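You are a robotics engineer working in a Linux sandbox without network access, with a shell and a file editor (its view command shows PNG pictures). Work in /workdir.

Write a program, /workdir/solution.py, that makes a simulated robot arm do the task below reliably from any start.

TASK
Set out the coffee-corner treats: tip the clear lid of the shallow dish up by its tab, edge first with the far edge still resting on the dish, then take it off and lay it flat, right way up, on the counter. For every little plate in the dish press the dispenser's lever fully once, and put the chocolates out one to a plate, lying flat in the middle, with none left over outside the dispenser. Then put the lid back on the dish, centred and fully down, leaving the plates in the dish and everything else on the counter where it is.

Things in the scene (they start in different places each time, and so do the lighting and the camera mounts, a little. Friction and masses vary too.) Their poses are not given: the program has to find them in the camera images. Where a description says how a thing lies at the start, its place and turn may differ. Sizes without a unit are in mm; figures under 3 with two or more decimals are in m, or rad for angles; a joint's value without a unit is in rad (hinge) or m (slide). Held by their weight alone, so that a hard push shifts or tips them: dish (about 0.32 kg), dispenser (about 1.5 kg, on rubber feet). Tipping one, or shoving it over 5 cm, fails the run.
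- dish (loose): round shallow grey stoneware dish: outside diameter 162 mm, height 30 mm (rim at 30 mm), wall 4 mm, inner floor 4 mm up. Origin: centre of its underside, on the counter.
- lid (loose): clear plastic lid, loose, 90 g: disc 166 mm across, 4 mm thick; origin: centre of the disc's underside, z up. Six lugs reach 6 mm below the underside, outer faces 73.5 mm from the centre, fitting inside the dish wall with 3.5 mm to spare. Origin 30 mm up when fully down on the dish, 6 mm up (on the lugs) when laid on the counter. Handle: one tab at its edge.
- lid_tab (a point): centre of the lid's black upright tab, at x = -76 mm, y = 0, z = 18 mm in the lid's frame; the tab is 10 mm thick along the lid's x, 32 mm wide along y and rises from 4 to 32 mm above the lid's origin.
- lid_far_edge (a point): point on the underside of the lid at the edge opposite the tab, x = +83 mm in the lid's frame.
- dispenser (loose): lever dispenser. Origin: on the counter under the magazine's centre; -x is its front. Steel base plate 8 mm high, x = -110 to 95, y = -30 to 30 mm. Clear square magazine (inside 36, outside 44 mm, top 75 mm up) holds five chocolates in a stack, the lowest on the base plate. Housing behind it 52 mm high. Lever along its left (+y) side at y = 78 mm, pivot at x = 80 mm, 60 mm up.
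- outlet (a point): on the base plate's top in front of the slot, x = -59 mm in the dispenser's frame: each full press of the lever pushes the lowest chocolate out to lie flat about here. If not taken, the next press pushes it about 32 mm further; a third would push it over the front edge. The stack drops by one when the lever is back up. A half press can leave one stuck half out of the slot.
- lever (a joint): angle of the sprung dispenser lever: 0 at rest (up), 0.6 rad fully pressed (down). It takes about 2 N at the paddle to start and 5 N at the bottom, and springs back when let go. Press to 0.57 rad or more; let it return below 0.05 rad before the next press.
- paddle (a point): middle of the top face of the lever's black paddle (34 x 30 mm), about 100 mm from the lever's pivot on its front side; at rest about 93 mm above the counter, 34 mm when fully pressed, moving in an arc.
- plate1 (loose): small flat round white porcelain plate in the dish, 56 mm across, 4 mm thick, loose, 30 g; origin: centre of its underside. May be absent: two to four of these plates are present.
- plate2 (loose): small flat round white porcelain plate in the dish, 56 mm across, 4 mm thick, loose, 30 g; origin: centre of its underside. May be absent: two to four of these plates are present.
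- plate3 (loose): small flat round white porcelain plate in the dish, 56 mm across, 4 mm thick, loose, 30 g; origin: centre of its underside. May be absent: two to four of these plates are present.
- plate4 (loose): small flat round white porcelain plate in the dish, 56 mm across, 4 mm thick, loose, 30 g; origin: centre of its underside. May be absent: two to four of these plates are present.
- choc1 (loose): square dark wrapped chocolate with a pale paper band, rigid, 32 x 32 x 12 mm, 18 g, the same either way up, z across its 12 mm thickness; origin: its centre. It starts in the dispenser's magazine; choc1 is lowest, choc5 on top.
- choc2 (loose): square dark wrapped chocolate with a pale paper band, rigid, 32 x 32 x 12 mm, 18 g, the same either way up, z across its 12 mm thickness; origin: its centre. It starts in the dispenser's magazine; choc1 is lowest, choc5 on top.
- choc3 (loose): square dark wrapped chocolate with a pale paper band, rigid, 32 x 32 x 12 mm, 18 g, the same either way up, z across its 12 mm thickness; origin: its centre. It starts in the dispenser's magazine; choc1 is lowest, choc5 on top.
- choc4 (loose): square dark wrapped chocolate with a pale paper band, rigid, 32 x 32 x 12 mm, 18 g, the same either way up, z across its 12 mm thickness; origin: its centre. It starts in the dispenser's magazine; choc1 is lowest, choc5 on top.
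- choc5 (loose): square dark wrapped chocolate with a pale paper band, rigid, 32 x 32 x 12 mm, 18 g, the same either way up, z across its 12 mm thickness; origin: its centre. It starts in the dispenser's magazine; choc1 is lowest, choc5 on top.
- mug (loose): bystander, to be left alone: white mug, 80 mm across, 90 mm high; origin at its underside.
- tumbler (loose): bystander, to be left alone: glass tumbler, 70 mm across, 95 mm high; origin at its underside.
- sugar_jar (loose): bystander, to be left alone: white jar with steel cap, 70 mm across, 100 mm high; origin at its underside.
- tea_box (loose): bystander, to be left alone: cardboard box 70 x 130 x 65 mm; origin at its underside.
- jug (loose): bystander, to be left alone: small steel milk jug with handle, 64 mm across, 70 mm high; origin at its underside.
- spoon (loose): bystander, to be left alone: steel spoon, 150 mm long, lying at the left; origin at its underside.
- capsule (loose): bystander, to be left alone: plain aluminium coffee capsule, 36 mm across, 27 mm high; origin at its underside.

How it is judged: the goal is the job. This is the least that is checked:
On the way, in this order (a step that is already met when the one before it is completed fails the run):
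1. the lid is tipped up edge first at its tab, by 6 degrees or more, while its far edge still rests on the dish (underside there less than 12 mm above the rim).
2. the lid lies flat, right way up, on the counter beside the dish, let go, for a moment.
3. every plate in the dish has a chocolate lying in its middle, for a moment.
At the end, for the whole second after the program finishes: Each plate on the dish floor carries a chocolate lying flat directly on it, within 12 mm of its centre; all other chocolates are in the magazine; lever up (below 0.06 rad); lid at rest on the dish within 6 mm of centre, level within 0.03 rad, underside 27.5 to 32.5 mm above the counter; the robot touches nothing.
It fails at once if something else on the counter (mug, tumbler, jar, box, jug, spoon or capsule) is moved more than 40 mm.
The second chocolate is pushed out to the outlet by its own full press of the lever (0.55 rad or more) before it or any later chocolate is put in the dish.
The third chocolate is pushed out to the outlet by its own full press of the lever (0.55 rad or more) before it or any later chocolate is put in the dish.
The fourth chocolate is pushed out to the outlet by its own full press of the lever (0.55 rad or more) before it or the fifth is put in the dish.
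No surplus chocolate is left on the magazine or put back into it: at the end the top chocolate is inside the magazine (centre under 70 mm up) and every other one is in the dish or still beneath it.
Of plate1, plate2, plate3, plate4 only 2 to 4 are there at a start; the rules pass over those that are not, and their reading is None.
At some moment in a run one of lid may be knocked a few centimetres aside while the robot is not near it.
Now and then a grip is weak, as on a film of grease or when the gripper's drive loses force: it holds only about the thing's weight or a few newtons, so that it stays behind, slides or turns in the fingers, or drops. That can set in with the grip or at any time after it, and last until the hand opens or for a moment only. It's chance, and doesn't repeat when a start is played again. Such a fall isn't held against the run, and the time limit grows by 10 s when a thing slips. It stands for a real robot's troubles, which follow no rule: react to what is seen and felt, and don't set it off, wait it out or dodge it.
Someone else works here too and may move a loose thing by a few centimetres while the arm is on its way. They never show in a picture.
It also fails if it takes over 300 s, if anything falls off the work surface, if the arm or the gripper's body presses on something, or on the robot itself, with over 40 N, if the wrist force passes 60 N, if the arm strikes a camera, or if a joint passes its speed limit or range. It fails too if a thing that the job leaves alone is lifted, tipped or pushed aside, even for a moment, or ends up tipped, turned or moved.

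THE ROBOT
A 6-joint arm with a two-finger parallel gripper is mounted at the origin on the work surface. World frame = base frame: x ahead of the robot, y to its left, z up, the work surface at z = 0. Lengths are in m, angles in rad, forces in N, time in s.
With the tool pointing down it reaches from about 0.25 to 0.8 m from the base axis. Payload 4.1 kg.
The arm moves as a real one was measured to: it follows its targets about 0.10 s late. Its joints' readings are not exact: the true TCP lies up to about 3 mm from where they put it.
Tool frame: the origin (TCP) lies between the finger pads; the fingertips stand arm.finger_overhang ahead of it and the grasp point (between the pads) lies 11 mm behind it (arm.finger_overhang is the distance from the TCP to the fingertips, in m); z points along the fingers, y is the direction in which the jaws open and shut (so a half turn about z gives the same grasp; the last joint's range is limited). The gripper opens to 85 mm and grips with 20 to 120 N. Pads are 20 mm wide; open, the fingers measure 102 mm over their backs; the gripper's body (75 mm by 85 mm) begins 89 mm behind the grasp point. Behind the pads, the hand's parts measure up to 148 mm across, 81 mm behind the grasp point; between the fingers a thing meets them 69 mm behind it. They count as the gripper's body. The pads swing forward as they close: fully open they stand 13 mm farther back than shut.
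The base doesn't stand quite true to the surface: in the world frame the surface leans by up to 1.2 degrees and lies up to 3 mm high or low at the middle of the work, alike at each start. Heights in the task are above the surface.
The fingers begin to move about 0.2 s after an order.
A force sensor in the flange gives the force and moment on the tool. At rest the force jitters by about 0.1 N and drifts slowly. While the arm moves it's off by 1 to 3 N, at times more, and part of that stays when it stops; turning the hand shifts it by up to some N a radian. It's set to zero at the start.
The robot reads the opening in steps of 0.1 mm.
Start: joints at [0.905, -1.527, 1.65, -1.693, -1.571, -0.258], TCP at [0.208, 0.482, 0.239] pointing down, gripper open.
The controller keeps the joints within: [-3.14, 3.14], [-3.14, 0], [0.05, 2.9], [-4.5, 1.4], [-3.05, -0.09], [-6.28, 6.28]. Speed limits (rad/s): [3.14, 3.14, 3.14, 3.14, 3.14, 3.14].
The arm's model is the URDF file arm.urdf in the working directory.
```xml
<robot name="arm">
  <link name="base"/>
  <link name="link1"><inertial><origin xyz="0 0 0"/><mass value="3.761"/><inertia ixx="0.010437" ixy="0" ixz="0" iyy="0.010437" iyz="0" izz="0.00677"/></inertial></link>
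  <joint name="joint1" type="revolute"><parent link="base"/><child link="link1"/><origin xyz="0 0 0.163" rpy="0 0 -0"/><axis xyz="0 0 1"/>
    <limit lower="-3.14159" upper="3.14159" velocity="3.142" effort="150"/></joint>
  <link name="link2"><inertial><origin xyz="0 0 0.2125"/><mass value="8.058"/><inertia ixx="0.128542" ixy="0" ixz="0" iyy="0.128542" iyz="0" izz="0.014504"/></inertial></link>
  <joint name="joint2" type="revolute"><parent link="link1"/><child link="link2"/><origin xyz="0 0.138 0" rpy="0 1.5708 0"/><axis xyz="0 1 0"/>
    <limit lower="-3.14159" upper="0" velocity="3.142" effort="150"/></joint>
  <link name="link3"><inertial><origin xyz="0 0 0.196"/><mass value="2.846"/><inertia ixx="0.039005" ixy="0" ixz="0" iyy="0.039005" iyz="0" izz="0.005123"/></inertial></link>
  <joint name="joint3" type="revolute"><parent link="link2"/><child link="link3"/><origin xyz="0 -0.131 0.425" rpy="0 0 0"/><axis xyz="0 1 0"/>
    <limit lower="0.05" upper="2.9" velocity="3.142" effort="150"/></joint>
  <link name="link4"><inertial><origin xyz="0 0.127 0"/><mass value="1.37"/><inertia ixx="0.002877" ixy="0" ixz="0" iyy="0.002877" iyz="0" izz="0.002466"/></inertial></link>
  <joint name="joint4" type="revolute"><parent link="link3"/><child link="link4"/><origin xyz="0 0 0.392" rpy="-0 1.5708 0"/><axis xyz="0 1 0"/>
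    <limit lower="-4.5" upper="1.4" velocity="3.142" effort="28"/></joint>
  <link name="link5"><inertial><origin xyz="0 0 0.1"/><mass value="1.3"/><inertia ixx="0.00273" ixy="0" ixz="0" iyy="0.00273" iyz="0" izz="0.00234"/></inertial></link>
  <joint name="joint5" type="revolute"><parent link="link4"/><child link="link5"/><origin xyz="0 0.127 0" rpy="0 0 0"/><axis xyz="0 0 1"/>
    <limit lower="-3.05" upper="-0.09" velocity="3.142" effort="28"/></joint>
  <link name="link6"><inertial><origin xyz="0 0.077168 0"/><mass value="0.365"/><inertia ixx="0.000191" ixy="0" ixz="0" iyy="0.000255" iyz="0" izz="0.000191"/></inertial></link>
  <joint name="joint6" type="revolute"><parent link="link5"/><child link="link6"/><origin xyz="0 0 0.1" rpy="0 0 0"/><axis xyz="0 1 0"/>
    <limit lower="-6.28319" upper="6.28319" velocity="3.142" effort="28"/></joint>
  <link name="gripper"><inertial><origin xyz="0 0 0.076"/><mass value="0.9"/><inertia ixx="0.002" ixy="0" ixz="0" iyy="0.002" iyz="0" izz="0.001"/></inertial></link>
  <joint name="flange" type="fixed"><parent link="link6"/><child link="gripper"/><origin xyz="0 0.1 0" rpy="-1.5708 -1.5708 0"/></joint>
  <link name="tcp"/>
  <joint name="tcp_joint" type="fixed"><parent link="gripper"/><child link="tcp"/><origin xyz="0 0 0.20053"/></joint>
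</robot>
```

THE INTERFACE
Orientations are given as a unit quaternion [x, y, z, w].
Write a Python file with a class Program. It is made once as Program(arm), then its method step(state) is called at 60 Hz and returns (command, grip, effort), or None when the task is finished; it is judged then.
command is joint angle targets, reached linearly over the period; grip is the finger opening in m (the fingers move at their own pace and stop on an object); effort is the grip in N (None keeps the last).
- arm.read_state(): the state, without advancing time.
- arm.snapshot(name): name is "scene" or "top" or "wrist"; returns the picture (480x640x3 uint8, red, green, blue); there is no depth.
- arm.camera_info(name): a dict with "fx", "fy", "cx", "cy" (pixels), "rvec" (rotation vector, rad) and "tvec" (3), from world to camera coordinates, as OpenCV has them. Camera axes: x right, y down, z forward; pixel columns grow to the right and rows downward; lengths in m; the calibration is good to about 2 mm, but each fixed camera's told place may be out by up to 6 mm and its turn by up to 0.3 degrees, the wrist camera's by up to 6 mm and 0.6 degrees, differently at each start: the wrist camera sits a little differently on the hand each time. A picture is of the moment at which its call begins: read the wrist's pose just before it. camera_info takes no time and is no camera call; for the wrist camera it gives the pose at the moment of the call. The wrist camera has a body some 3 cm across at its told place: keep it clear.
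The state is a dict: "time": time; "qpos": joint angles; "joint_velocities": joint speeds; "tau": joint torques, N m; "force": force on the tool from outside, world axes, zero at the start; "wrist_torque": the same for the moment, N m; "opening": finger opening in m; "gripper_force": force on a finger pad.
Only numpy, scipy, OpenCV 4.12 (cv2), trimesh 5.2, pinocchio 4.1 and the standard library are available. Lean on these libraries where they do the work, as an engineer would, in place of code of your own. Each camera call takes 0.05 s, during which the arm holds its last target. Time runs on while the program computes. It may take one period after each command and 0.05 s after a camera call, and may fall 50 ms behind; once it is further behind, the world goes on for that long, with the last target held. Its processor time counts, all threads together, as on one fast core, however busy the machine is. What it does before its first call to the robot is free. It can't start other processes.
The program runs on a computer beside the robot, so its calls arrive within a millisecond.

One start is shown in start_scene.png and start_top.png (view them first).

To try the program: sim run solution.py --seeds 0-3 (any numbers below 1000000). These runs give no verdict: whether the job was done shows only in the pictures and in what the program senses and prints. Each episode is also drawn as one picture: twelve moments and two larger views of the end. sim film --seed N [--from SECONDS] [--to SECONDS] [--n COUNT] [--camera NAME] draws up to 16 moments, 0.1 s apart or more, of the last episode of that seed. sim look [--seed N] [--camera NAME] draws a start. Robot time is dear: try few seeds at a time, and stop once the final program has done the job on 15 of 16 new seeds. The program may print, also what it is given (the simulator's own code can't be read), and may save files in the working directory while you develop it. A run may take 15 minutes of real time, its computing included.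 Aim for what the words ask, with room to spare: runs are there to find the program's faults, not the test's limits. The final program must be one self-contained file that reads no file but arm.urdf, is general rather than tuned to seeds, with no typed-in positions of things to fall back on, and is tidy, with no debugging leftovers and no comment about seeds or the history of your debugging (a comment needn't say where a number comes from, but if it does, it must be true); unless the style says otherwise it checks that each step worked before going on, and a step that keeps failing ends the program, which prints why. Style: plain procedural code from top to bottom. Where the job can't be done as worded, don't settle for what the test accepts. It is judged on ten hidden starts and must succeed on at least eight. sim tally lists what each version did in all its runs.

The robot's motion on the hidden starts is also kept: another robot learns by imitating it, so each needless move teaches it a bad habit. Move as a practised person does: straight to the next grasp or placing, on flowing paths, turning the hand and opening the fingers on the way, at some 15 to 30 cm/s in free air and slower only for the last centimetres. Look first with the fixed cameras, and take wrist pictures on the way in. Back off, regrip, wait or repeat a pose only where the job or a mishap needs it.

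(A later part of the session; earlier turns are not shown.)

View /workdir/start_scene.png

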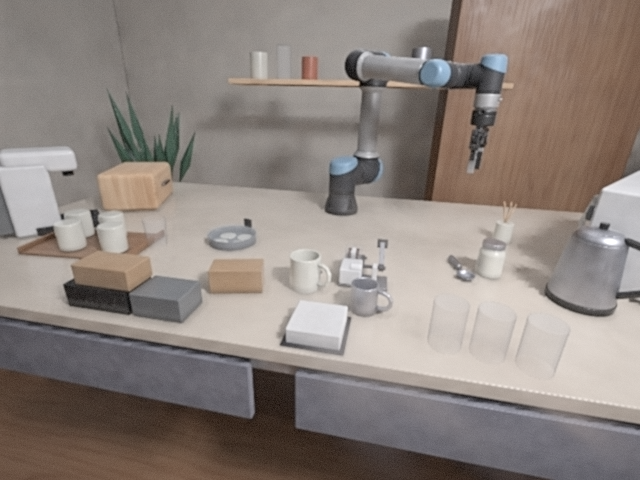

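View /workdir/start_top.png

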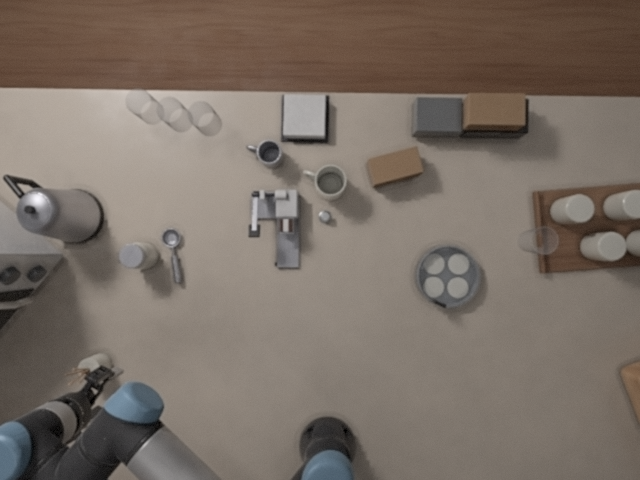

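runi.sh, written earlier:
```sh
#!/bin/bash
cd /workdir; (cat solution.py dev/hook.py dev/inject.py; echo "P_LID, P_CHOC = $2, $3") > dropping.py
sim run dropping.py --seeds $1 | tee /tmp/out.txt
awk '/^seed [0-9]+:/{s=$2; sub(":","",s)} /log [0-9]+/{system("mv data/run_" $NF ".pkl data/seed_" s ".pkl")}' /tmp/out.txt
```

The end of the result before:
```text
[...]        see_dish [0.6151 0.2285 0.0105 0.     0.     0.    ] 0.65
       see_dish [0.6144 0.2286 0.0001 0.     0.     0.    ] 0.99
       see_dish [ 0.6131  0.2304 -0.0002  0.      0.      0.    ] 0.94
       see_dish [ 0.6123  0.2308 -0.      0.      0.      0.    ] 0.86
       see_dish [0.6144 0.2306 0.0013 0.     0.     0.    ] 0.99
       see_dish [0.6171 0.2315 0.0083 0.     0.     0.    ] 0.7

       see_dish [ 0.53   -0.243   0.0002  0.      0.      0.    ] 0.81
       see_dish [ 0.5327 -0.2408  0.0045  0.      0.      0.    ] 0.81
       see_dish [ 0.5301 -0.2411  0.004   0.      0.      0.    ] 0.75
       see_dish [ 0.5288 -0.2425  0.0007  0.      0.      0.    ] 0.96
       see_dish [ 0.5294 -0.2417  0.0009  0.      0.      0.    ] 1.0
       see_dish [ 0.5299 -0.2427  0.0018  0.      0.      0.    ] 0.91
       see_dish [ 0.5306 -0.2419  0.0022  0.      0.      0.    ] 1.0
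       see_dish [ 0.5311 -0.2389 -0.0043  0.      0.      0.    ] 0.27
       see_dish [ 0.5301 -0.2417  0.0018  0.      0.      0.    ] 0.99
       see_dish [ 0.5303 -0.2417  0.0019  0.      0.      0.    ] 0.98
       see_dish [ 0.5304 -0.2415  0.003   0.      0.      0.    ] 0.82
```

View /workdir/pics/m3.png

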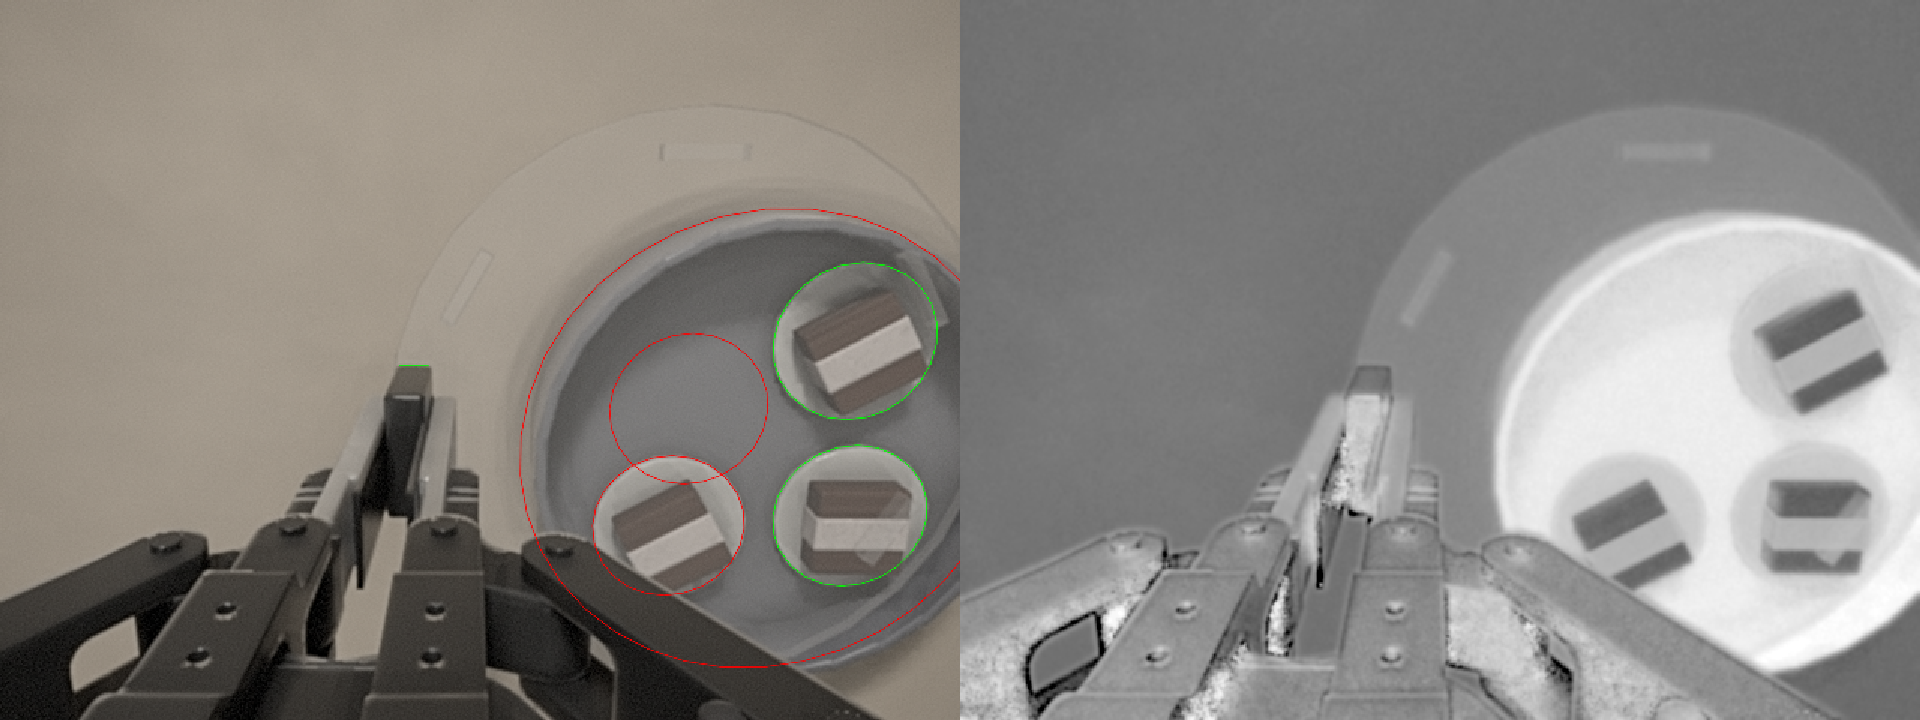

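```bash
cd /workdir/dev; python3 - <<'E'
from ed import *
between("def see_dish(view","    shift = make_pose(*pose[:2]) - scene.dish",'''def see_dish(view, radius=0.07, covered=False):
    """Find the dish by its rim; what is in it moves with it."""
    contrast, found = match(view, bluer_than_counter(view), dish_shape, 0.1, scene.dish, radius, 0.02, 0.004)[0]
    rim = drum_mm(82 if covered else 81.3, (30,))      # the lid's tinted edge makes the rim look wider
    fits = [fit_edges(view, [(view.cool, 0.012, silhouette(view, rim, guess))], guess, [0.005, 0.005, 0.0003, 0, 0, 0],
                      (16, 8, 4, 2)) for guess in (make_pose(*found[:2]), scene.dish)]
    pose, agreement = max(fits, key=lambda fit: fit[1])
    if contrast < 0.03 or agreement < (0.45 if covered else 0.7):
        return False
''')
rep("\nDISH_RIM = drum_mm(81, (30,))","")
rep("""def see_dish_and_plates(view):
    if not see_dish(view):""","""def see_dish_and_plates(view, covered=False):
    if not see_dish(view, covered=covered):""")
rep("see_dish(view, 0.48)","see_dish(view, 0.48, covered=True)")
rep("""        see_dish_and_plates(view)
        scene.lid""","""        see_dish_and_plates(view, covered=True)
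        scene.lid""")
rep("see_dish(view, 0.02) and","see_dish(view, 0.02, covered=True) and")
done()
s=open('replay.py').read()
s=s.replace("n=len(FITS);r=so.see_dish(v);msg+=f' dish {r} {FITS[n][3][0][:3]*1e3} {FITS[n][3][1]:.2f}'","n=len(FITS);cov=not robot.held;r=so.see_dish(v,covered=cov);msg+=f' dish {cov} {r} {scene.dish[:2]*1e3} {FITS[n][3][1]:.2f} {FITS[n+1][3][1]:.2f}'")
open('replay.py','w').write(s)
E
for s in 2 4 5 6 7; do python3 replay.py $s | grep dish | sed 's/dx.*dish/dish/;s/\] [-0-9.]* \[.*//'; echo; done; python3 off.py | cut -c1-110 | sed 's/np.float64//g;s/.*| //' | cut -c1-40 | head -24 | tr '\n' ' '
```

```text
0.72 wrist  dish True True [387.3 305.5] 0.80 0.80 plates [389.4 305. ] lid True [387.5 305.1  30. 
1.22 wrist  dish True True [385.6 305.3] 0.78 0.79 plates [387.5 304.6] lid True [386.4 305.   30. 
15.00 wrist  dish False True [385.3 305.9] 0.97 0.97 plates [386.2 305.8]
25.38 wrist  dish False True [384.5 305.3] 0.88 0.88 plates [385.3 305.1]
36.05 wrist  dish False True [384.8 306.3] 0.98 0.98 plates [385.7 306.3]
46.45 wrist  dish False True [384.  305.6] 0.99 0.99 plates [384.9 305.9]
52.35 wrist  dish False True [387.3 305.8] 0.80 0.80 plates [388.4 305.6]
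53.98 wrist  dish True True [386.1 305.2] 0.84 0.85 plates [387.5 304.9] lid True [387.5 305.9  30. 

1.28 wrist  dish True True [575.8 274.5] 0.61 0.61 plates [562.5 272.2] lid True [576.5 275.3  30. 
1.73 wrist  dish True True [574.1 272.9] 0.78 0.79 plates [560.5 270.6] lid True [574.6 273.1  30. 
14.58 wrist  dish False True [573.7 273. ] 0.99 0.99 plates [559.1 271.3]
26.40 wrist  dish False True [573.4 273.7] 1.00 1.00 plates [558.9 272. ]
36.25 wrist  dish False True [572.1 273.2] 0.95 0.95 plates [557.6 271.7]
41.37 wrist  dish False True [574.3 273.5] 0.98 0.98 plates [560.2 271.6]
43.02 wrist  dish True True [574.  272.7] 0.79 0.79 plates [560.  271.2] lid True [575.3 274.2  30. 

2.62 wrist  dish True False [ 447.9 -273.7] 0.27 0.28 plates [ 456.9 -294.3] lid True [ 451.1 -280.6   30. 
3.07 wrist  dish True True [ 451.4 -277.8] 0.85 0.85 plates [ 455.  -293.4] lid True [ 452.1 -278.8   30. 
15.92 wrist  dish False True [ 451.2 -277.1] 0.97 0.97 plates [ 454.3 -292.5]
26.30 wrist  dish False True [ 451.8 -277.6] 1.00 1.00 plates [ 454.5 -292.6]
36.50 wrist  dish False True [ 451.5 -278. ] 0.89 0.90 plates [ 454.2 -293.1]
41.57 wrist  dish False False [ 451.9 -278. ] 0.41 0.41 plates [ 455.7 -294.2]
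42.88 wrist  dish True True [ 452.2 -278.6] 0.77 0.76 plates [ 455.5 -294.1] lid True [ 450.9 -274.5   30. 
43.03 wrist  dish True True [ 452.2 -278.7] 0.76 0.76 plates [ 455.5 -294.1] lid True [ 450.5 -274.9   30. 
44.28 wrist  dish False True [ 452.7 -277.9] 0.77 0.78 plates [ 455.3 -294.2]
45.97 wrist  dish True True [ 451.9 -278.6] 0.81 0.80 plates [ 455.4 -294. ] lid True [ 453.2 -276.1   30. 

1.48 wrist  dish True False [611.3 225.1] 0.38 0.44 plates [627.8 236.7] lid True [616.3 229.7  30. 
1.93 wrist  dish True True [615.8 228. ] 0.64 0.65 plates [628.1 236.1] lid True [614.2 227.2  30. 
14.15 wrist  dish False True [614.2 228.6] 0.99 0.99 plates [627.  237.4]
23.78 wrist  dish False True [612.7 230.4] 0.93 0.93 plates [625.7 238.7]
33.15 wrist  dish False True [611.9 230.7] 0.86 0.85 plates [625.3 238.9]
38.35 wrist  dish False True [614.5 230.3] 0.98 0.98 plates [627.5 238.1]
39.98 wrist  dish True False [614.4 230.6] 0.44 0.45 plates [627.4 237.8] lid True [615.6 231.5  30. 

2.63 wrist  dish True True [ 533.3 -243.3] 0.82 0.36 plates [ 533.7 -243.7] lid True [ 532.2 -243.5   30. 
3.08 wrist  dish True True [ 530.3 -242.4] 0.74 0.74 plates [ 530.8 -242.7] lid True [ 529.8 -243.1   30. 
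14.70 wrist  dish False True [ 528.4 -242.5] 0.96 0.96 plates [ 528.5 -242.6]
23.82 wrist  dish False True [ 529.3 -241.7] 1.00 1.00 plates [ 529.1 -241.4]
32.77 wrist  dish False True [ 529.5 -242.9] 0.91 0.91 plates [ 529.3 -242.8]
41.48 wrist  dish False True [ 530.5 -242.3] 1.00 1.00 plates [ 530.2 -242.1]
46.77 wrist  dish False True [ 531.6 -241.4] 0.82 0.84 plates [ 531.7 -242. ]
47.28 wrist  dish False True [ 530.2 -242. ] 1.00 0.99 plates [ 530.2 -241.8]
47.63 wrist  dish False True [ 530.4 -242. ] 0.98 0.98 plates [ 530.5 -241.9]
49.28 wrist  dish True True [ 530.4 -242.6] 0.81 0.82 plates [ 530.8 -242.4] lid True [ 531.2 -241.1   30. 

[(1.0), 0.0, (1.0), (1.0), (1. [(0.92), 0.0, (0.81), (0.92), np.float6 [(0.97), 0.0, (0.85), (1.0), ( [(0.72), 0.0, (1.0), (1.0), (0 [(0.89), 0.0, (0.92), (1.0), ( [(0.92), 0.0, (0.81), (1.0), ( [(0.94), 0.0, (1.0), (0.92),  [(0.94), 0.0, (0.92), (1.0),  [(0.86), 0.0, (1.0), (1.0), ( [(0.94), 0.0, (1.0), (0.85), ( [(0.89), 0.0, (1.0), (1.0),  [(0.94), 0.0, (0.96), (1.0),  [(0.92), 0.0, (1.0), (1.0), ( [(0.94), 0.0, (1.0), (1.0), ( [(1.0), 0.0, (1.0), (1.0), (0 [(0.92), 0.0, (1.0), (0.96), 0.0, 0.0,  [(0.92), 0.0, (1.0), (0.96),  [(0.97), 0.0, (1.0), (1.0), 0.0, np.fl [(0.94), 0.0, (1.0), (0.85), 0.0, 0.0,  [(1.0), 0.0, (1.0), (1.0), ( [(0.92), 0.0, (0.92), (0.85), np.float6 [(0.92), 0.0, (1.0), (1.0),  [(0.94), 0.0, (1.0), (1.0),  [(0.94), 0.0, (1.0), (1.0),
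```

```bash
cd /workdir/dev; python3 - <<'E'
from ed import *
between("def see_dish(view","    shift = make_pose(*pose[:2]) - scene.dish",'''def see_dish(view, radius=0.07, covered=False):
    """Find the dish by its rim, or by the edge of the lid that covers it; what is in it moves with it."""
    def fit(solid, guess, reaches):
        outlines = [(view.cool, 0.012, silhouette(view, solid, guess))]
        return fit_edges(view, outlines, guess, [0.005, 0.005, 0.0003, 0, 0, 0], reaches)

    contrast, found = match(view, bluer_than_counter(view), dish_shape, 0.1, scene.dish, radius, 0.02, 0.004)[0]
    found = make_pose(*found[:2])
    pose, agreement = fit(DISH_RIM, scene.dish, (4, 2))
    if agreement < 0.8:
        other = fit(LID_ON_DISH if covered else DISH, found, (16, 8, 4, 2))
        fits = [(pose, agreement), other, fit(DISH_RIM, other[0], (4, 2)), fit(DISH_RIM, found, (16, 8, 4, 2))]
        pose, agreement = max(fits, key=lambda candidate: candidate[1])
    if contrast < 0.03 or agreement < (0.5 if covered else 0.65):
        return False
''')
rep("DISH = drum_mm(81, (0, 30))","DISH = drum_mm(81.3, (0, 30))\nDISH_RIM = drum_mm(81.3, (30,))\nLID_ON_DISH = drum_mm(83, (30, 34))")
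rep("""            view = take_picture("wrist")
            if see_dish(view, 0.02, covered=True) and see_lid(view, 0.03) and""","""            if see_lid(take_picture("wrist"), 0.03) and""")
done()
s=open('replay.py').read()
s=s.replace("{FITS[n][3][1]:.2f} {FITS[n+1][3][1]:.2f}'","{[round(float(x[3][1]),2) for x in FITS[n:]]}'").replace("if 'see_dish' in names","if names&{'see_dish','fit'}")
open('replay.py','w').write(s)
E
for s in 2 4 5 6 7; do python3 replay.py $s | grep dish | sed 's/dx.*dish/dish/;s/ lid.*//'; echo; done;  ./runi.sh 8-10 0.5 0.5
```

```text
0.72 wrist  dish True True [387.8 306.1] [0.73, 0.56, 0.73, 0.73] plates [389.4 305. ]
1.22 wrist  dish True True [386.2 305.6] [0.76, 0.47, 0.72, 0.74] plates [387.5 304.6]
15.00 wrist  dish False True [385.3 305.9] [0.97] plates [386.2 305.8]
25.38 wrist  dish False True [384.5 305.3] [0.88] plates [385.3 305.1]
36.05 wrist  dish False True [384.8 306.3] [0.97] plates [385.7 306.3]
46.45 wrist  dish False True [384.  305.6] [0.99] plates [384.9 305.9]
52.35 wrist  dish False True [387.5 305.4] [0.77, 0.94, 0.82, 0.8] plates [388.4 305.6]
53.98 wrist  dish True True [386.7 305.5] [0.68, 0.51, 0.67, 0.69] plates [387.8 304.7]

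1.28 wrist  dish True True [575.2 274.7] [0.69, 0.63, 0.64, 0.64] plates [562.5 272.2]
1.73 wrist  dish True True [574.8 273.1] [0.84] plates [560.5 270.6]
14.58 wrist  dish False True [573.7 273. ] [0.99] plates [559.1 271.3]
26.40 wrist  dish False True [573.4 273.7] [1.0] plates [558.9 272. ]
36.25 wrist  dish False True [572.1 273.2] [0.95] plates [557.6 271.7]
41.37 wrist  dish False True [574.3 273.5] [0.97] plates [560.2 271.6]
43.02 wrist  dish True True [574.6 273.1] [0.86] plates [560.2 271.5]

2.62 wrist  dish True True [ 450.9 -274.8] [0.34, 0.55, 0.46, 0.37] plates [ 456.9 -294.3]
3.07 wrist  dish True True [ 452.  -277.5] [0.81] plates [ 455.  -293.4]
15.92 wrist  dish False True [ 451.2 -277.1] [0.98] plates [ 454.3 -292.5]
26.30 wrist  dish False True [ 451.8 -277.6] [1.0] plates [ 454.5 -292.6]
36.50 wrist  dish False True [ 451.5 -278. ] [0.89] plates [ 454.2 -293.1]
41.57 wrist  dish False True [ 453.4 -278.9] [0.84] plates [ 456.2 -294.5]
42.88 wrist  dish True True [ 452.9 -278.2] [0.0, 0.57, 0.71, 0.73] plates [ 455.5 -294.1]
43.03 wrist  dish True True [ 452.8 -278.3] [0.72, 0.54, 0.69, 0.73] plates [ 455.5 -294.1]
44.28 wrist  dish False True [ 452.9 -278.7] [0.77, 0.94, 0.78, 0.77] plates [ 455.3 -294.2]
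45.97 wrist  dish True True [ 452.7 -278.3] [0.8] plates [ 455.4 -294. ]

1.48 wrist  dish True True [615.5 228.9] [0.82] plates [629.2 238. ]
1.93 wrist  dish True True [615.4 228.2] [0.78, 0.71, 0.79, 0.78] plates [628.1 236.1]
14.15 wrist  dish False True [614.2 228.6] [0.99] plates [627.  237.4]
23.78 wrist  dish False True [612.7 230.4] [0.92] plates [625.6 238.7]
33.15 wrist  dish False True [611.9 230.7] [0.84] plates [625.3 238.9]
38.35 wrist  dish False True [614.5 230.3] [0.97] plates [627.5 238.1]
39.98 wrist  dish True True [614.5 229.8] [0.83] plates [627.5 237.5]

2.63 wrist  dish True True [ 533.7 -242.4] [0.66, 0.6, 0.67, 0.69] plates [ 533.7 -243.7]
3.08 wrist  dish True True [ 530.8 -241.7] [0.66, 0.56, 0.66, 0.64] plates [ 530.8 -242.7]
14.70 wrist  dish False True [ 528.4 -242.5] [0.96] plates [ 528.5 -242.6]
23.82 wrist  dish False True [ 529.3 -241.7] [1.0] plates [ 529.1 -241.4]
32.77 wrist  dish False True [ 529.5 -242.9] [0.91] plates [ 529.3 -242.8]
41.48 wrist  dish False True [ 530.5 -242.3] [1.0] plates [ 530.2 -242.1]
46.77 wrist  dish False True [ 531.6 -241.4] [0.83] plates [ 531.7 -242. ]
47.28 wrist  dish False True [ 530.2 -242. ] [1.0] plates [ 530.2 -241.8]
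47.63 wrist  dish False True [ 530.4 -242. ] [0.98] plates [ 530.5 -241.9]
49.28 wrist  dish True True [ 530.8 -241.9] [0.72, 0.49, 0.68, 0.74] plates [ 530.8 -242.4]

seed 8: stopped at 5.43 s: the force at the wrist passed 60 N (5.43 s)
  peaks (forces smoothed over 0.04 s; joint_speed as a share of its limit): {'wrist_N': 62.46, 'joint_speed': 0.31}
  printed:
    log 230081002171
seed 9: ran (35.85 s, 0.05 s of it while the program computed)
  peaks (forces smoothed over 0.04 s; joint_speed as a share of its limit): {'wrist_N': 13.73, 'joint_speed': 0.52}
  printed:
    log 229730225863
      (drop of 0.01 at 5.8, 1.7 s after the grip)
    the lid slipped
      (drop of 0.01 at 8.8, 1.0 s after the grip)
      (drop of 0.031 at 17.4, 2.8 s after the grip)
      (drop of 0.031 at 25.7, 1.8 s after the grip)
    the chocolate slipped
    done: 2 plates served
seed 10: ran (37.68 s)
  peaks (forces smoothed over 0.04 s; joint_speed as a share of its limit): {'wrist_N': 14.31, 'joint_speed': 0.57}
  printed:
    log 229705104021
      (drop of 0.031 at 11.7, 0.5 s after the grip)
    the chocolate slipped
      (drop of 0.031 at 16.0, 1.4 s after the grip)
    the chocolate slipped
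      (drop of 0.031 at 26.8, 1.0 s after the grip)
    the chocolate slipped
      (drop of 0.031 at 30.7, 2.0 s after the grip)
    done: 2 plates served
seed 8 drawn, picture: /workdir/pics/film_37_8.png
seed 9 drawn, picture: /workdir/pics/film_37_9.png
seed 10 drawn, picture: /workdir/pics/film_37_10.png
3 run
```

```bash
cd /workdir/dev; python3 show.py 8 | sed 's/np.float64//g;s/array//g'; python3 -c "
from show import *
for r in load(8)[::1]:
    if r[0]=='st' and r[1]['time']>2.5 and (round(r[1]['time']*60)%6==0 or r[1]['time']>5.25): print(r[1]['time'],r[2][2].round(4),r[3][2].round(4),r[1]['force'].round(1),r[1]['wrist_torque'].round(2),round(r[1]['opening'],4),round(r[1]['gripper_force'],1))
"; python3 ends.py 8 9 10
```

View /workdir/pics/w0.png

View /workdir/pics/ends.png

```text
       fit [0.5002 0.0003 0.     0.     0.     0.    ] 0.0
       fit [ 0.4928  0.1965 -0.      0.      0.      0.    ] 0.82
       fit [ 0.4931  0.1966 -0.      0.      0.      0.    ] 0.89
       fit [0.493  0.1965 0.     0.     0.     0.    ] 0.89
       see_dispenser [ 0.581  -0.1487  0.0001  0.      0.     -0.0686] 0.96
       fit [0.4991 0.2026 0.0002 0.     0.     0.    ] 0.88
       see_lid [ 0.4246  0.2168  0.03    0.      0.     -0.1971] 0.92
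       see_lid [ 0.4245  0.2162  0.03    0.      0.     -0.2002] 0.97
       fit [0.4973 0.2026 0.0003 0.     0.     0.    ] 0.67
       fit [ 0.4964  0.2008 -0.0001  0.      0.      0.    ] 0.35
       fit [0.4973 0.2026 0.0001 0.     0.     0.    ] 0.67
       fit [0.4973 0.2026 0.0003 0.     0.     0.    ] 0.69
       see_lid [ 0.4228  0.2161  0.0299  0.      0.     -0.1896] 0.92
       see_lid [ 0.423   0.2161  0.03    0.      0.     -0.1958] 0.55
       see_lid [ 0.4228  0.216   0.0299  0.      0.     -0.1897] 1.0
1.77 <approach (True, ([0.4228, 0.216 , 0.089 , 0.    , 0.    , 1.3811]))
2.82 <grasp (True, ([0.4228, 0.216 , 0.039 , 0.    , 0.    , 1.3811]))
       tab_shift [-0.0008  0.      0.      0.      0.      0.    ] 1.0
2.82 <grip_lid (None, ([0.4228, 0.216 , 0.039 , 0.    , 0.    , 1.3811]))
       tab_shift [ 0.     0.    -0.001  0.     0.     0.   ] 1.0
3.63 <tip_lid (None, ([0.4304, 0.2146, 0.0793, 0.2618, 0.    , 1.3811]))
       tab_shift [0.     0.     0.0194 0.     0.     0.    ] 1.0
5.03 <approach (True, ([0.3177, 0.0292, 0.045 , 0.    , 0.    , 1.3811]))
5.03 >touch_down [(0.015), 0.003, 0.01]
2.6 0.039 0.039 [ 1.  -0.1  0.2] [ 0.01 -0.02  0.02] 0.0366 0.0
2.7 0.039 0.039 [ 1.3 -0.1  0.5] [ 0.02 -0.02  0.01] 0.0216 0.0
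2.8 0.039 0.0391 [ 1.7 -0.4  1.6] [-0.07 -0.16  0.01] 0.0086 23.5
2.9 0.0392 0.0391 [ 0.6 -0.3  1.4] [-0.03 -0.11  0.01] 0.0086 23.6
3.0 0.043 0.0395 [ 0.6 -0.8 -0.1] [-0.03 -0.24  0.02] 0.0086 23.5
3.1 0.0484 0.0428 [ 0.3 -0.5 -0.3] [ 0.01 -0.02  0.  ] 0.0098 4.5
3.2 0.0538 0.0479 [-0.1  0.8 -0. ] [0.04 0.17 0.01] 0.0098 4.3
3.3 0.0592 0.0533 [-0.1  0.4 -0.4] [0.02 0.12 0.02] 0.0098 4.2
3.4 0.0646 0.0587 [-0.3 -0.3  0.3] [-0.01  0.02  0.02] 0.0098 4.0
3.5 0.07 0.0641 [ 0.7 -0.6 -0.6] [-0.06 -0.33  0.02] 0.0098 3.7
3.6 0.0754 0.0695 [ 1.9 -0.1 -0.2] [-0.09 -0.53  0.03] 0.0098 3.6
3.7 0.0791 0.0751 [ 2.9 -0.7  0.6] [-0.12 -0.6   0.03] 0.0098 3.7
3.8 0.0804 0.0785 [ 3.1 -0.2 -0.3] [-0.14 -0.71  0.03] 0.0098 3.4
3.9 0.0834 0.0801 [ 2.9 -0.3 -1.1] [-0.09 -0.61  0.03] 0.0097 3.9
4.0 0.087 0.0828 [ 1.7 -0.6 -1.4] [-0.05 -0.38  0.03] 0.0077 26.5
4.1 0.089 0.0863 [ 0.8  1.  -1.5] [ 0.14 -0.08  0.  ] 0.0077 26.5
4.2 0.0893 0.0886 [ 0.1  1.3 -0.9] [0.23 0.03 0.01] 0.0077 26.5
4.3 0.0893 0.0893 [ 1.7  0.9 -1.1] [ 0.18 -0.02  0.02] 0.0077 26.5
4.4 0.0893 0.0894 [ 1.4  0.8 -1.1] [0.08 0.02 0.01] 0.0077 26.5
4.5 0.0893 0.0894 [ 1.5 -0.5 -1. ] [0.03 0.04 0.02] 0.0077 26.5
4.6 0.0893 0.0894 [0.8 0.2 0.2] [0.03 0.05 0.01] 0.0077 26.5
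4.7 0.0893 0.0895 [ 1.1  1.3 -1.3] [0.02 0.04 0.  ] 0.0077 26.5
4.8 0.0874 0.0894 [ 1.4  0.4 -1.5] [-0.01  0.07  0.01] 0.0077 26.5
4.9 0.0768 0.087 [ 1.2 -0.5  0.6] [-0.1   0.13  0.02] 0.0077 26.5
5.1 0.0472 0.0633 [ 0.4 -0.8 -0.6] [-0.1   0.09  0.01] 0.0077 26.5
5.2 0.0342 0.0484 [ 1.  -0.3 -0.9] [-0.    0.07  0.01] 0.0077 26.5
5.2667 0.0275 0.0393 [ 0.6  0.2 -1.6] [0.01 0.07 0.02] 0.0077 26.5
5.2833 0.0258 0.0373 [ 1.   0.3 -2.2] [0.03 0.06 0.02] 0.0077 26.5
5.3 0.0242 0.0354 [ 0.9 -0.4 -1.5] [0.02 0.06 0.02] 0.0077 26.5
5.3167 0.0226 0.0336 [ 0.5 -0.4 -1.2] [0.02 0.06 0.02] 0.0077 26.5
5.3333 0.0212 0.0318 [ 0.1 -0.3 -1.3] [0.02 0.06 0.01] 0.0077 26.5
5.35 0.02 0.03 [-0.2  0.1 -0. ] [0.03 0.13 0.02] 0.0077 26.7
5.3667 0.0191 0.0284 [-1.4  1.9  8.9] [ 0.49  0.27 -0.01] 0.0077 27.7
5.3833 0.0184 0.0269 [-21.    3.5  66.2] [ 1.12  6.68 -0.05] 0.0077 33.0
5.4 0.0179 0.026 [-19.8   6.4  77.1] [ 1.69  6.31 -0.07] 0.0078 36.1
5.4167 0.0176 0.0251 [-15.2   4.2  74.9] [ 1.17  5.37 -0.05] 0.0078 40.0
```

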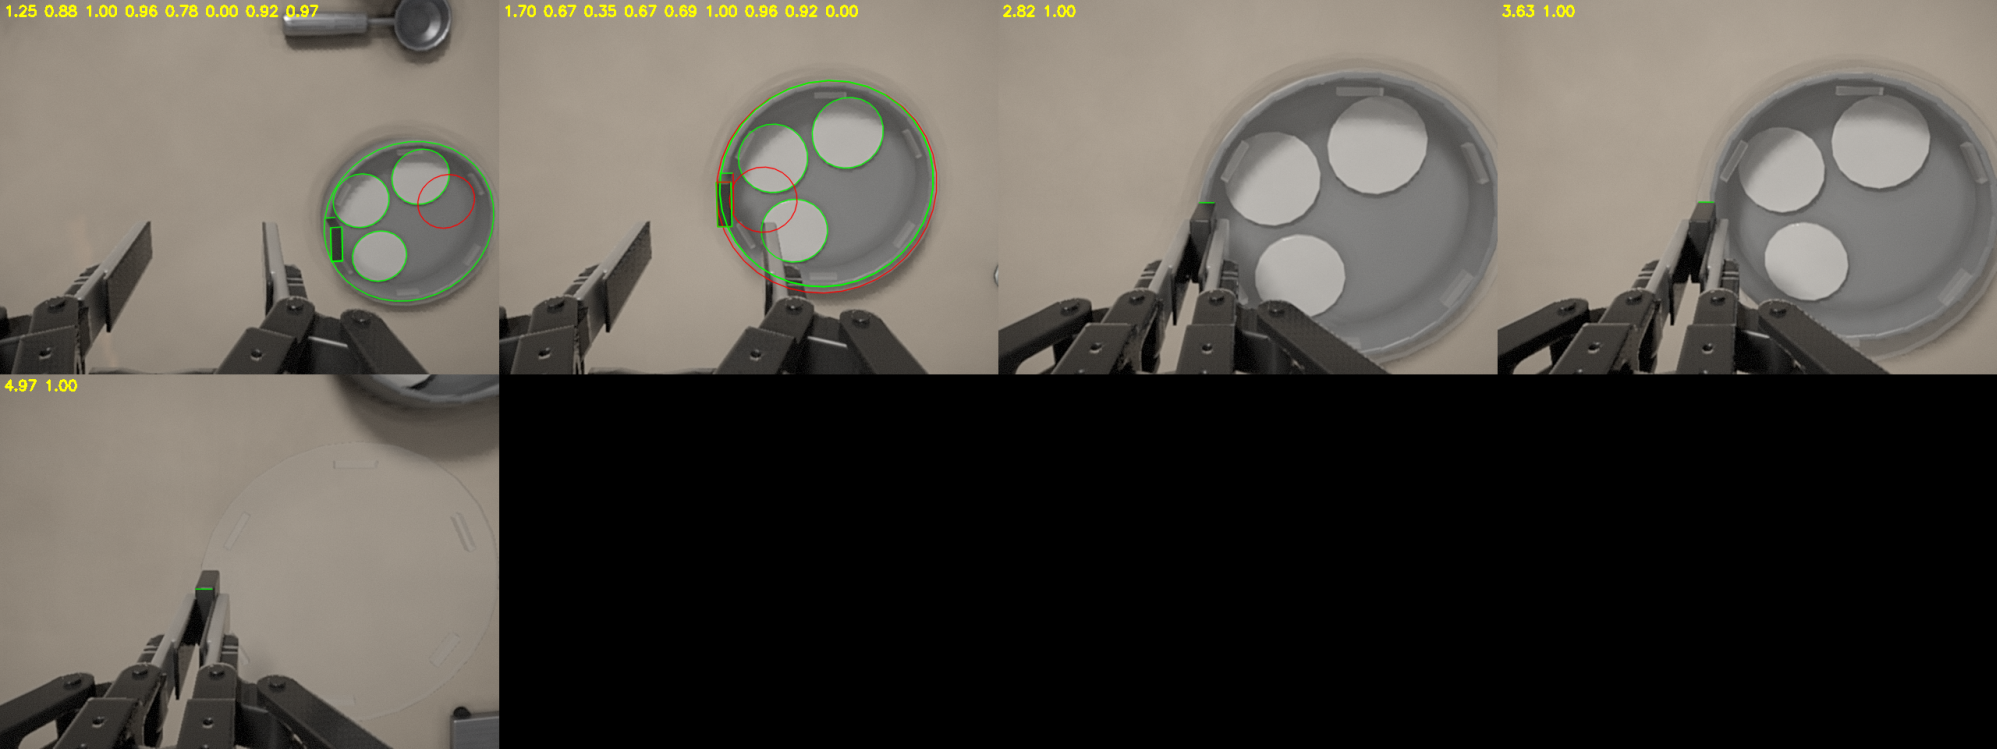

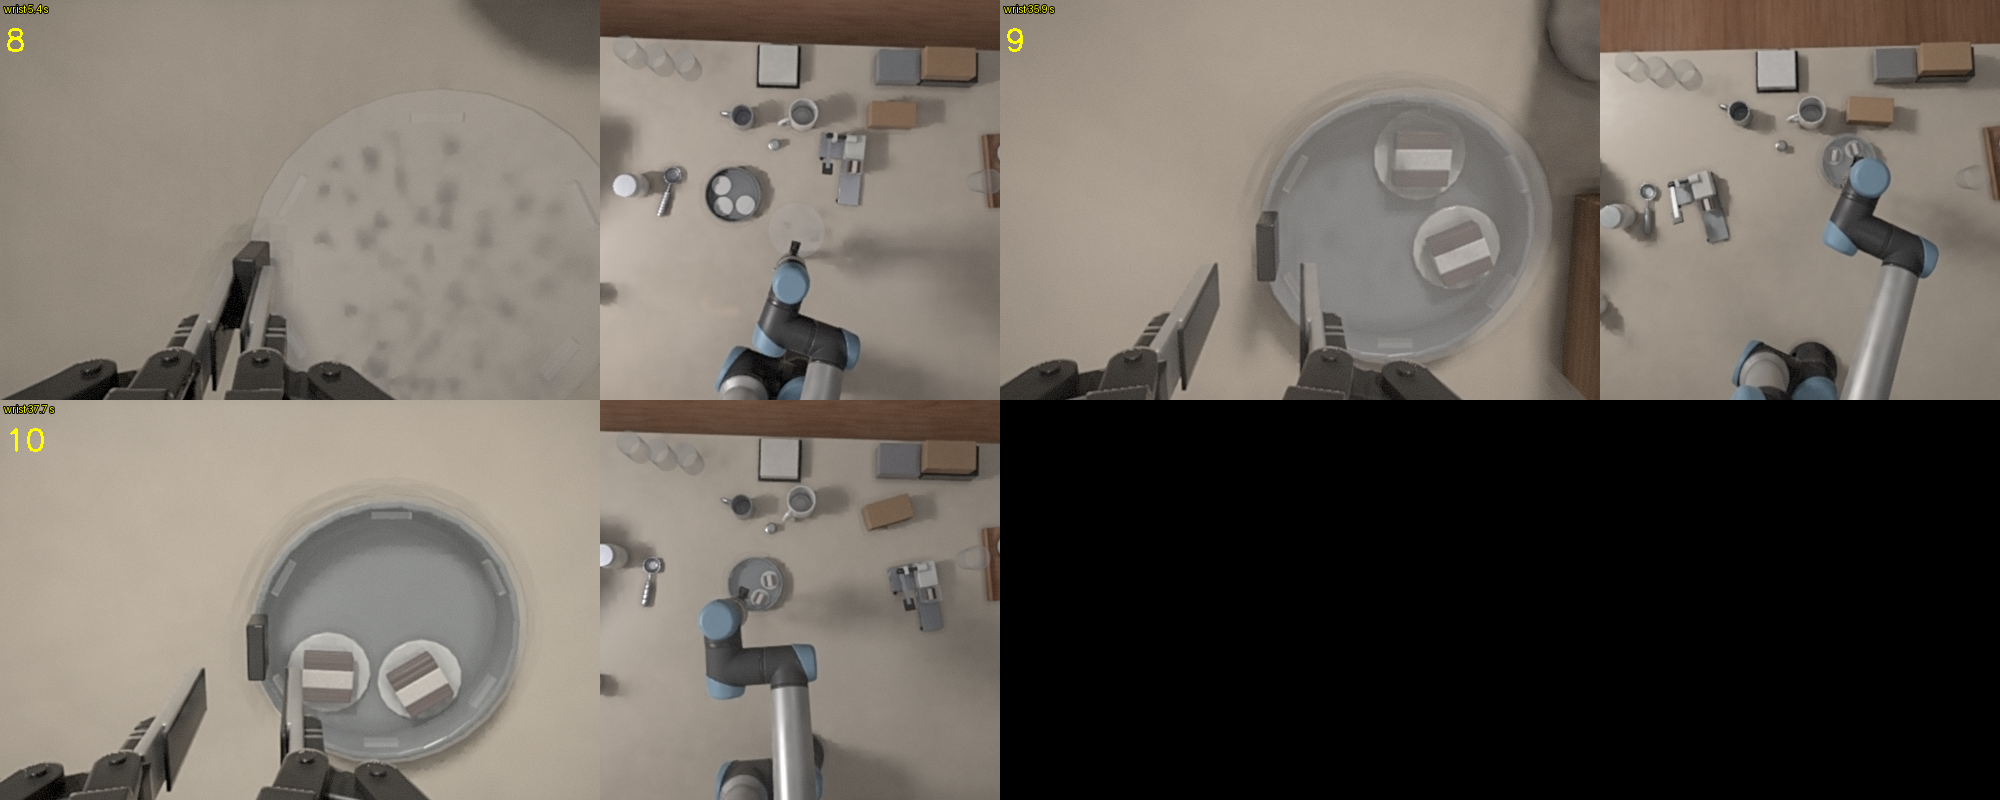

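```bash
cd /workdir/dev; cat > grips.py <<'E'
from show import *
for s in sys.argv[1:]:
    R=load(s);st=[r for r in R if r[0]=='st'];T=np.array([r[1]['time'] for r in st]);ev=[r for r in R if r[0]=='ev']
    print('seed',s)
    for i,e in enumerate(ev):
        if e[2]=='<grasp' and e[3][0]:
            end=[x for x in ev[i:] if x[2] in('<touch_down','>pick_choc','>grip_lid')];t1=end[0][1] if end else T[-1]
            a=[r[1] for r in st if e[1]+.05<r[1]['time']<t1-.06];f=np.array([x['gripper_force'] for x in a]);o=np.array([x['opening'] for x in a])*1e3
            if len(f) and (np.ptp(f)>1.5 or np.ptp(o)>.25 or f[0]<18): print(f'  {e[1]:.1f}-{t1:.1f} force {f[0]:.1f} min {f.min():.1f} end {f[-1]:.1f}  opening {o[0]:.1f} max {o.max():.1f} end {o[-1]:.1f}',end and end[0][2],end and end[0][2]=='<touch_down' and end[0][3][0])
        if e[2]=='>tip_lid':
            a=[r for r in st if e[1]<r[1]['time']<e[1]+1.5][::6];y=a[0][3][5];c,n=np.cos(y),np.sin(y)
            print('  tip Fy',np.round([(r[1]['force']-a[0][1]['force'])@[-n,c,0] for r in a],1),'Mx',np.round([r[1]['wrist_torque']@[c,n,0] for r in a],2))
E
python3 grips.py 0 2 3 4 5 6 7 8 9 10
```

```text
seed 0
  tip Fy [ 0.   0.2  0.1  2.   1.   1.3  0.3  0.4 -0.3 -0.3 -0.7 -1.   0.3  0.3 -0. ] Mx [-0.01 -0.04  0.1   0.28  0.25  0.15 -0.17 -0.31 -0.37 -0.45 -0.43 -0.33 -0.03  0.15  0.09]
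seed 2
  tip Fy [ 0.   0.3  1.   1.2  1.1  1.4 -0.2 -0.5 -1.2 -1.  -1.4 -1.4 -0.2  0.2 -0.4] Mx [-0.14 -0.14 -0.06  0.14  0.05 -0.03 -0.34 -0.43 -0.5  -0.54 -0.56 -0.46 -0.16  0.01 -0.03]
seed 3
  tip Fy [ 0.   0.4  1.1  0.3 -0.1  0.2 -0.6 -0.6 -0.4 -1.4 -1.6 -1.  -0.7  0.3 -0.6] Mx [-0.13 -0.13 -0.04 -0.11 -0.19 -0.27 -0.43 -0.5  -0.57 -0.65 -0.57 -0.47 -0.18  0.01 -0.03]
seed 4
  tip Fy [ 0.   0.7  1.4  0.4 -0.3 -0.5  0.1 -0.2 -0.  -1.2 -1.6  0.2  0.4  0.9] Mx [-0.08 -0.14 -0.02 -0.11 -0.16 -0.24 -0.4  -0.44 -0.47 -0.55 -0.5  -0.18  0.11  0.16]
  21.8-22.3 force 20.9 min 1.4 end 1.4  opening 30.4 max 31.9 end 31.9 >pick_choc False
  33.5-37.5 force 20.9 min 2.0 end 3.3  opening 30.4 max 31.9 end 31.8 <touch_down 0.00857557979863372
seed 5
  tip Fy [ 0.  -0.3  1.5  0.3  0.3  0.6 -0.1 -0.7 -1.5 -2.6 -3.2 -1.5 -1.  -2.2] Mx [-0.09 -0.19  0.22  0.07  0.04 -0.04 -0.36 -0.48 -0.58 -0.66 -0.62 -0.35 -0.17 -0.16]
seed 6
  tip Fy [ 0.   0.1  0.8  1.  -0.1  0.6  0.8 -0.2  0.8 -0.5 -0.5  0.4  1.1  0.7] Mx [-0.15 -0.25 -0.04 -0.13 -0.18 -0.24 -0.43 -0.49 -0.5  -0.59 -0.52 -0.22  0.05  0.09]
seed 7
  tip Fy [ 0.  -0.2  0.4  1.1  1.2  1.8  0.6 -0.3 -0.2 -1.2 -1.1 -0.6  0.1 -1. ] Mx [-0.17 -0.2  -0.08 -0.01  0.05 -0.01 -0.29 -0.46 -0.53 -0.6  -0.52 -0.27 -0.11 -0.1 ]
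  39.5-42.2 force 20.7 min 2.0 end 26.7  opening 30.5 max 31.8 end 29.8 <touch_down 0.013324104880669228
seed 8
  2.8-5.4 force 23.6 min 3.4 end 26.7  opening 8.6 max 9.8 end 7.7 [] []
  tip Fy [ 0.  -0.   0.9  1.5  1.2  1.   0.5 -0.1 -1.3 -2.1 -2.2  0.2  0.7  1.1] Mx [-0.12 -0.24 -0.01  0.19  0.13  0.05 -0.27 -0.53 -0.65 -0.72 -0.56 -0.22  0.01  0.05]
seed 9
  4.0-6.5 force 23.6 min 0.0 end 0.0  opening 8.6 max 15.9 end 0.0 >grip_lid False
  tip Fy [ 0.   0.3  0.9  0.8  0.6  0.1 -1.1 -0.3 -0.3 -0.9 -0.7 -0.3 -0.8 -0.8] Mx [-0.14 -0.2  -0.06 -0.13 -0.15 -0.22 -0.38 -0.43 -0.5  -0.61 -0.54 -0.28 -0.1  -0.09]
  7.8-9.2 force 23.0 min 0.0 end 0.0  opening 8.6 max 15.9 end 15.9 <touch_down 0.01466537112670486
  14.7-17.9 force 20.7 min 0.0 end 0.0  opening 30.4 max 37.0 end 37.0 <touch_down 0.012139558489539756
  23.9-26.1 force 20.4 min 0.0 end 0.0  opening 30.5 max 37.0 end 35.6 >pick_choc False
  28.1-29.0 force 21.3 min 1.4 end 26.2  opening 30.4 max 31.9 end 29.7 <touch_down 0.014778204409179745
seed 10
  tip Fy [ 0.  -0.1  1.   1.2  1.   0.9 -0.6 -0.8  0.2 -1.6 -0.7 -0.4  0.8 -0.1] Mx [-0.04 -0.18  0.11  0.04  0.02 -0.06 -0.34 -0.44 -0.51 -0.59 -0.52 -0.23  0.01  0.04]
  11.2-12.1 force 21.1 min 0.0 end 0.0  opening 30.4 max 37.0 end 35.6 >pick_choc False
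  14.5-16.4 force 20.9 min 0.0 end 0.0  opening 30.4 max 37.0 end 35.6 >pick_choc False
  25.8-27.2 force 21.0 min 0.0 end 0.0  opening 30.4 max 37.0 end 35.6 >pick_choc False
  33.5-35.5 force 23.6 min 4.5 end 27.3  opening 8.6 max 9.7 end 8.0 <touch_down 0.04492241382735024
```

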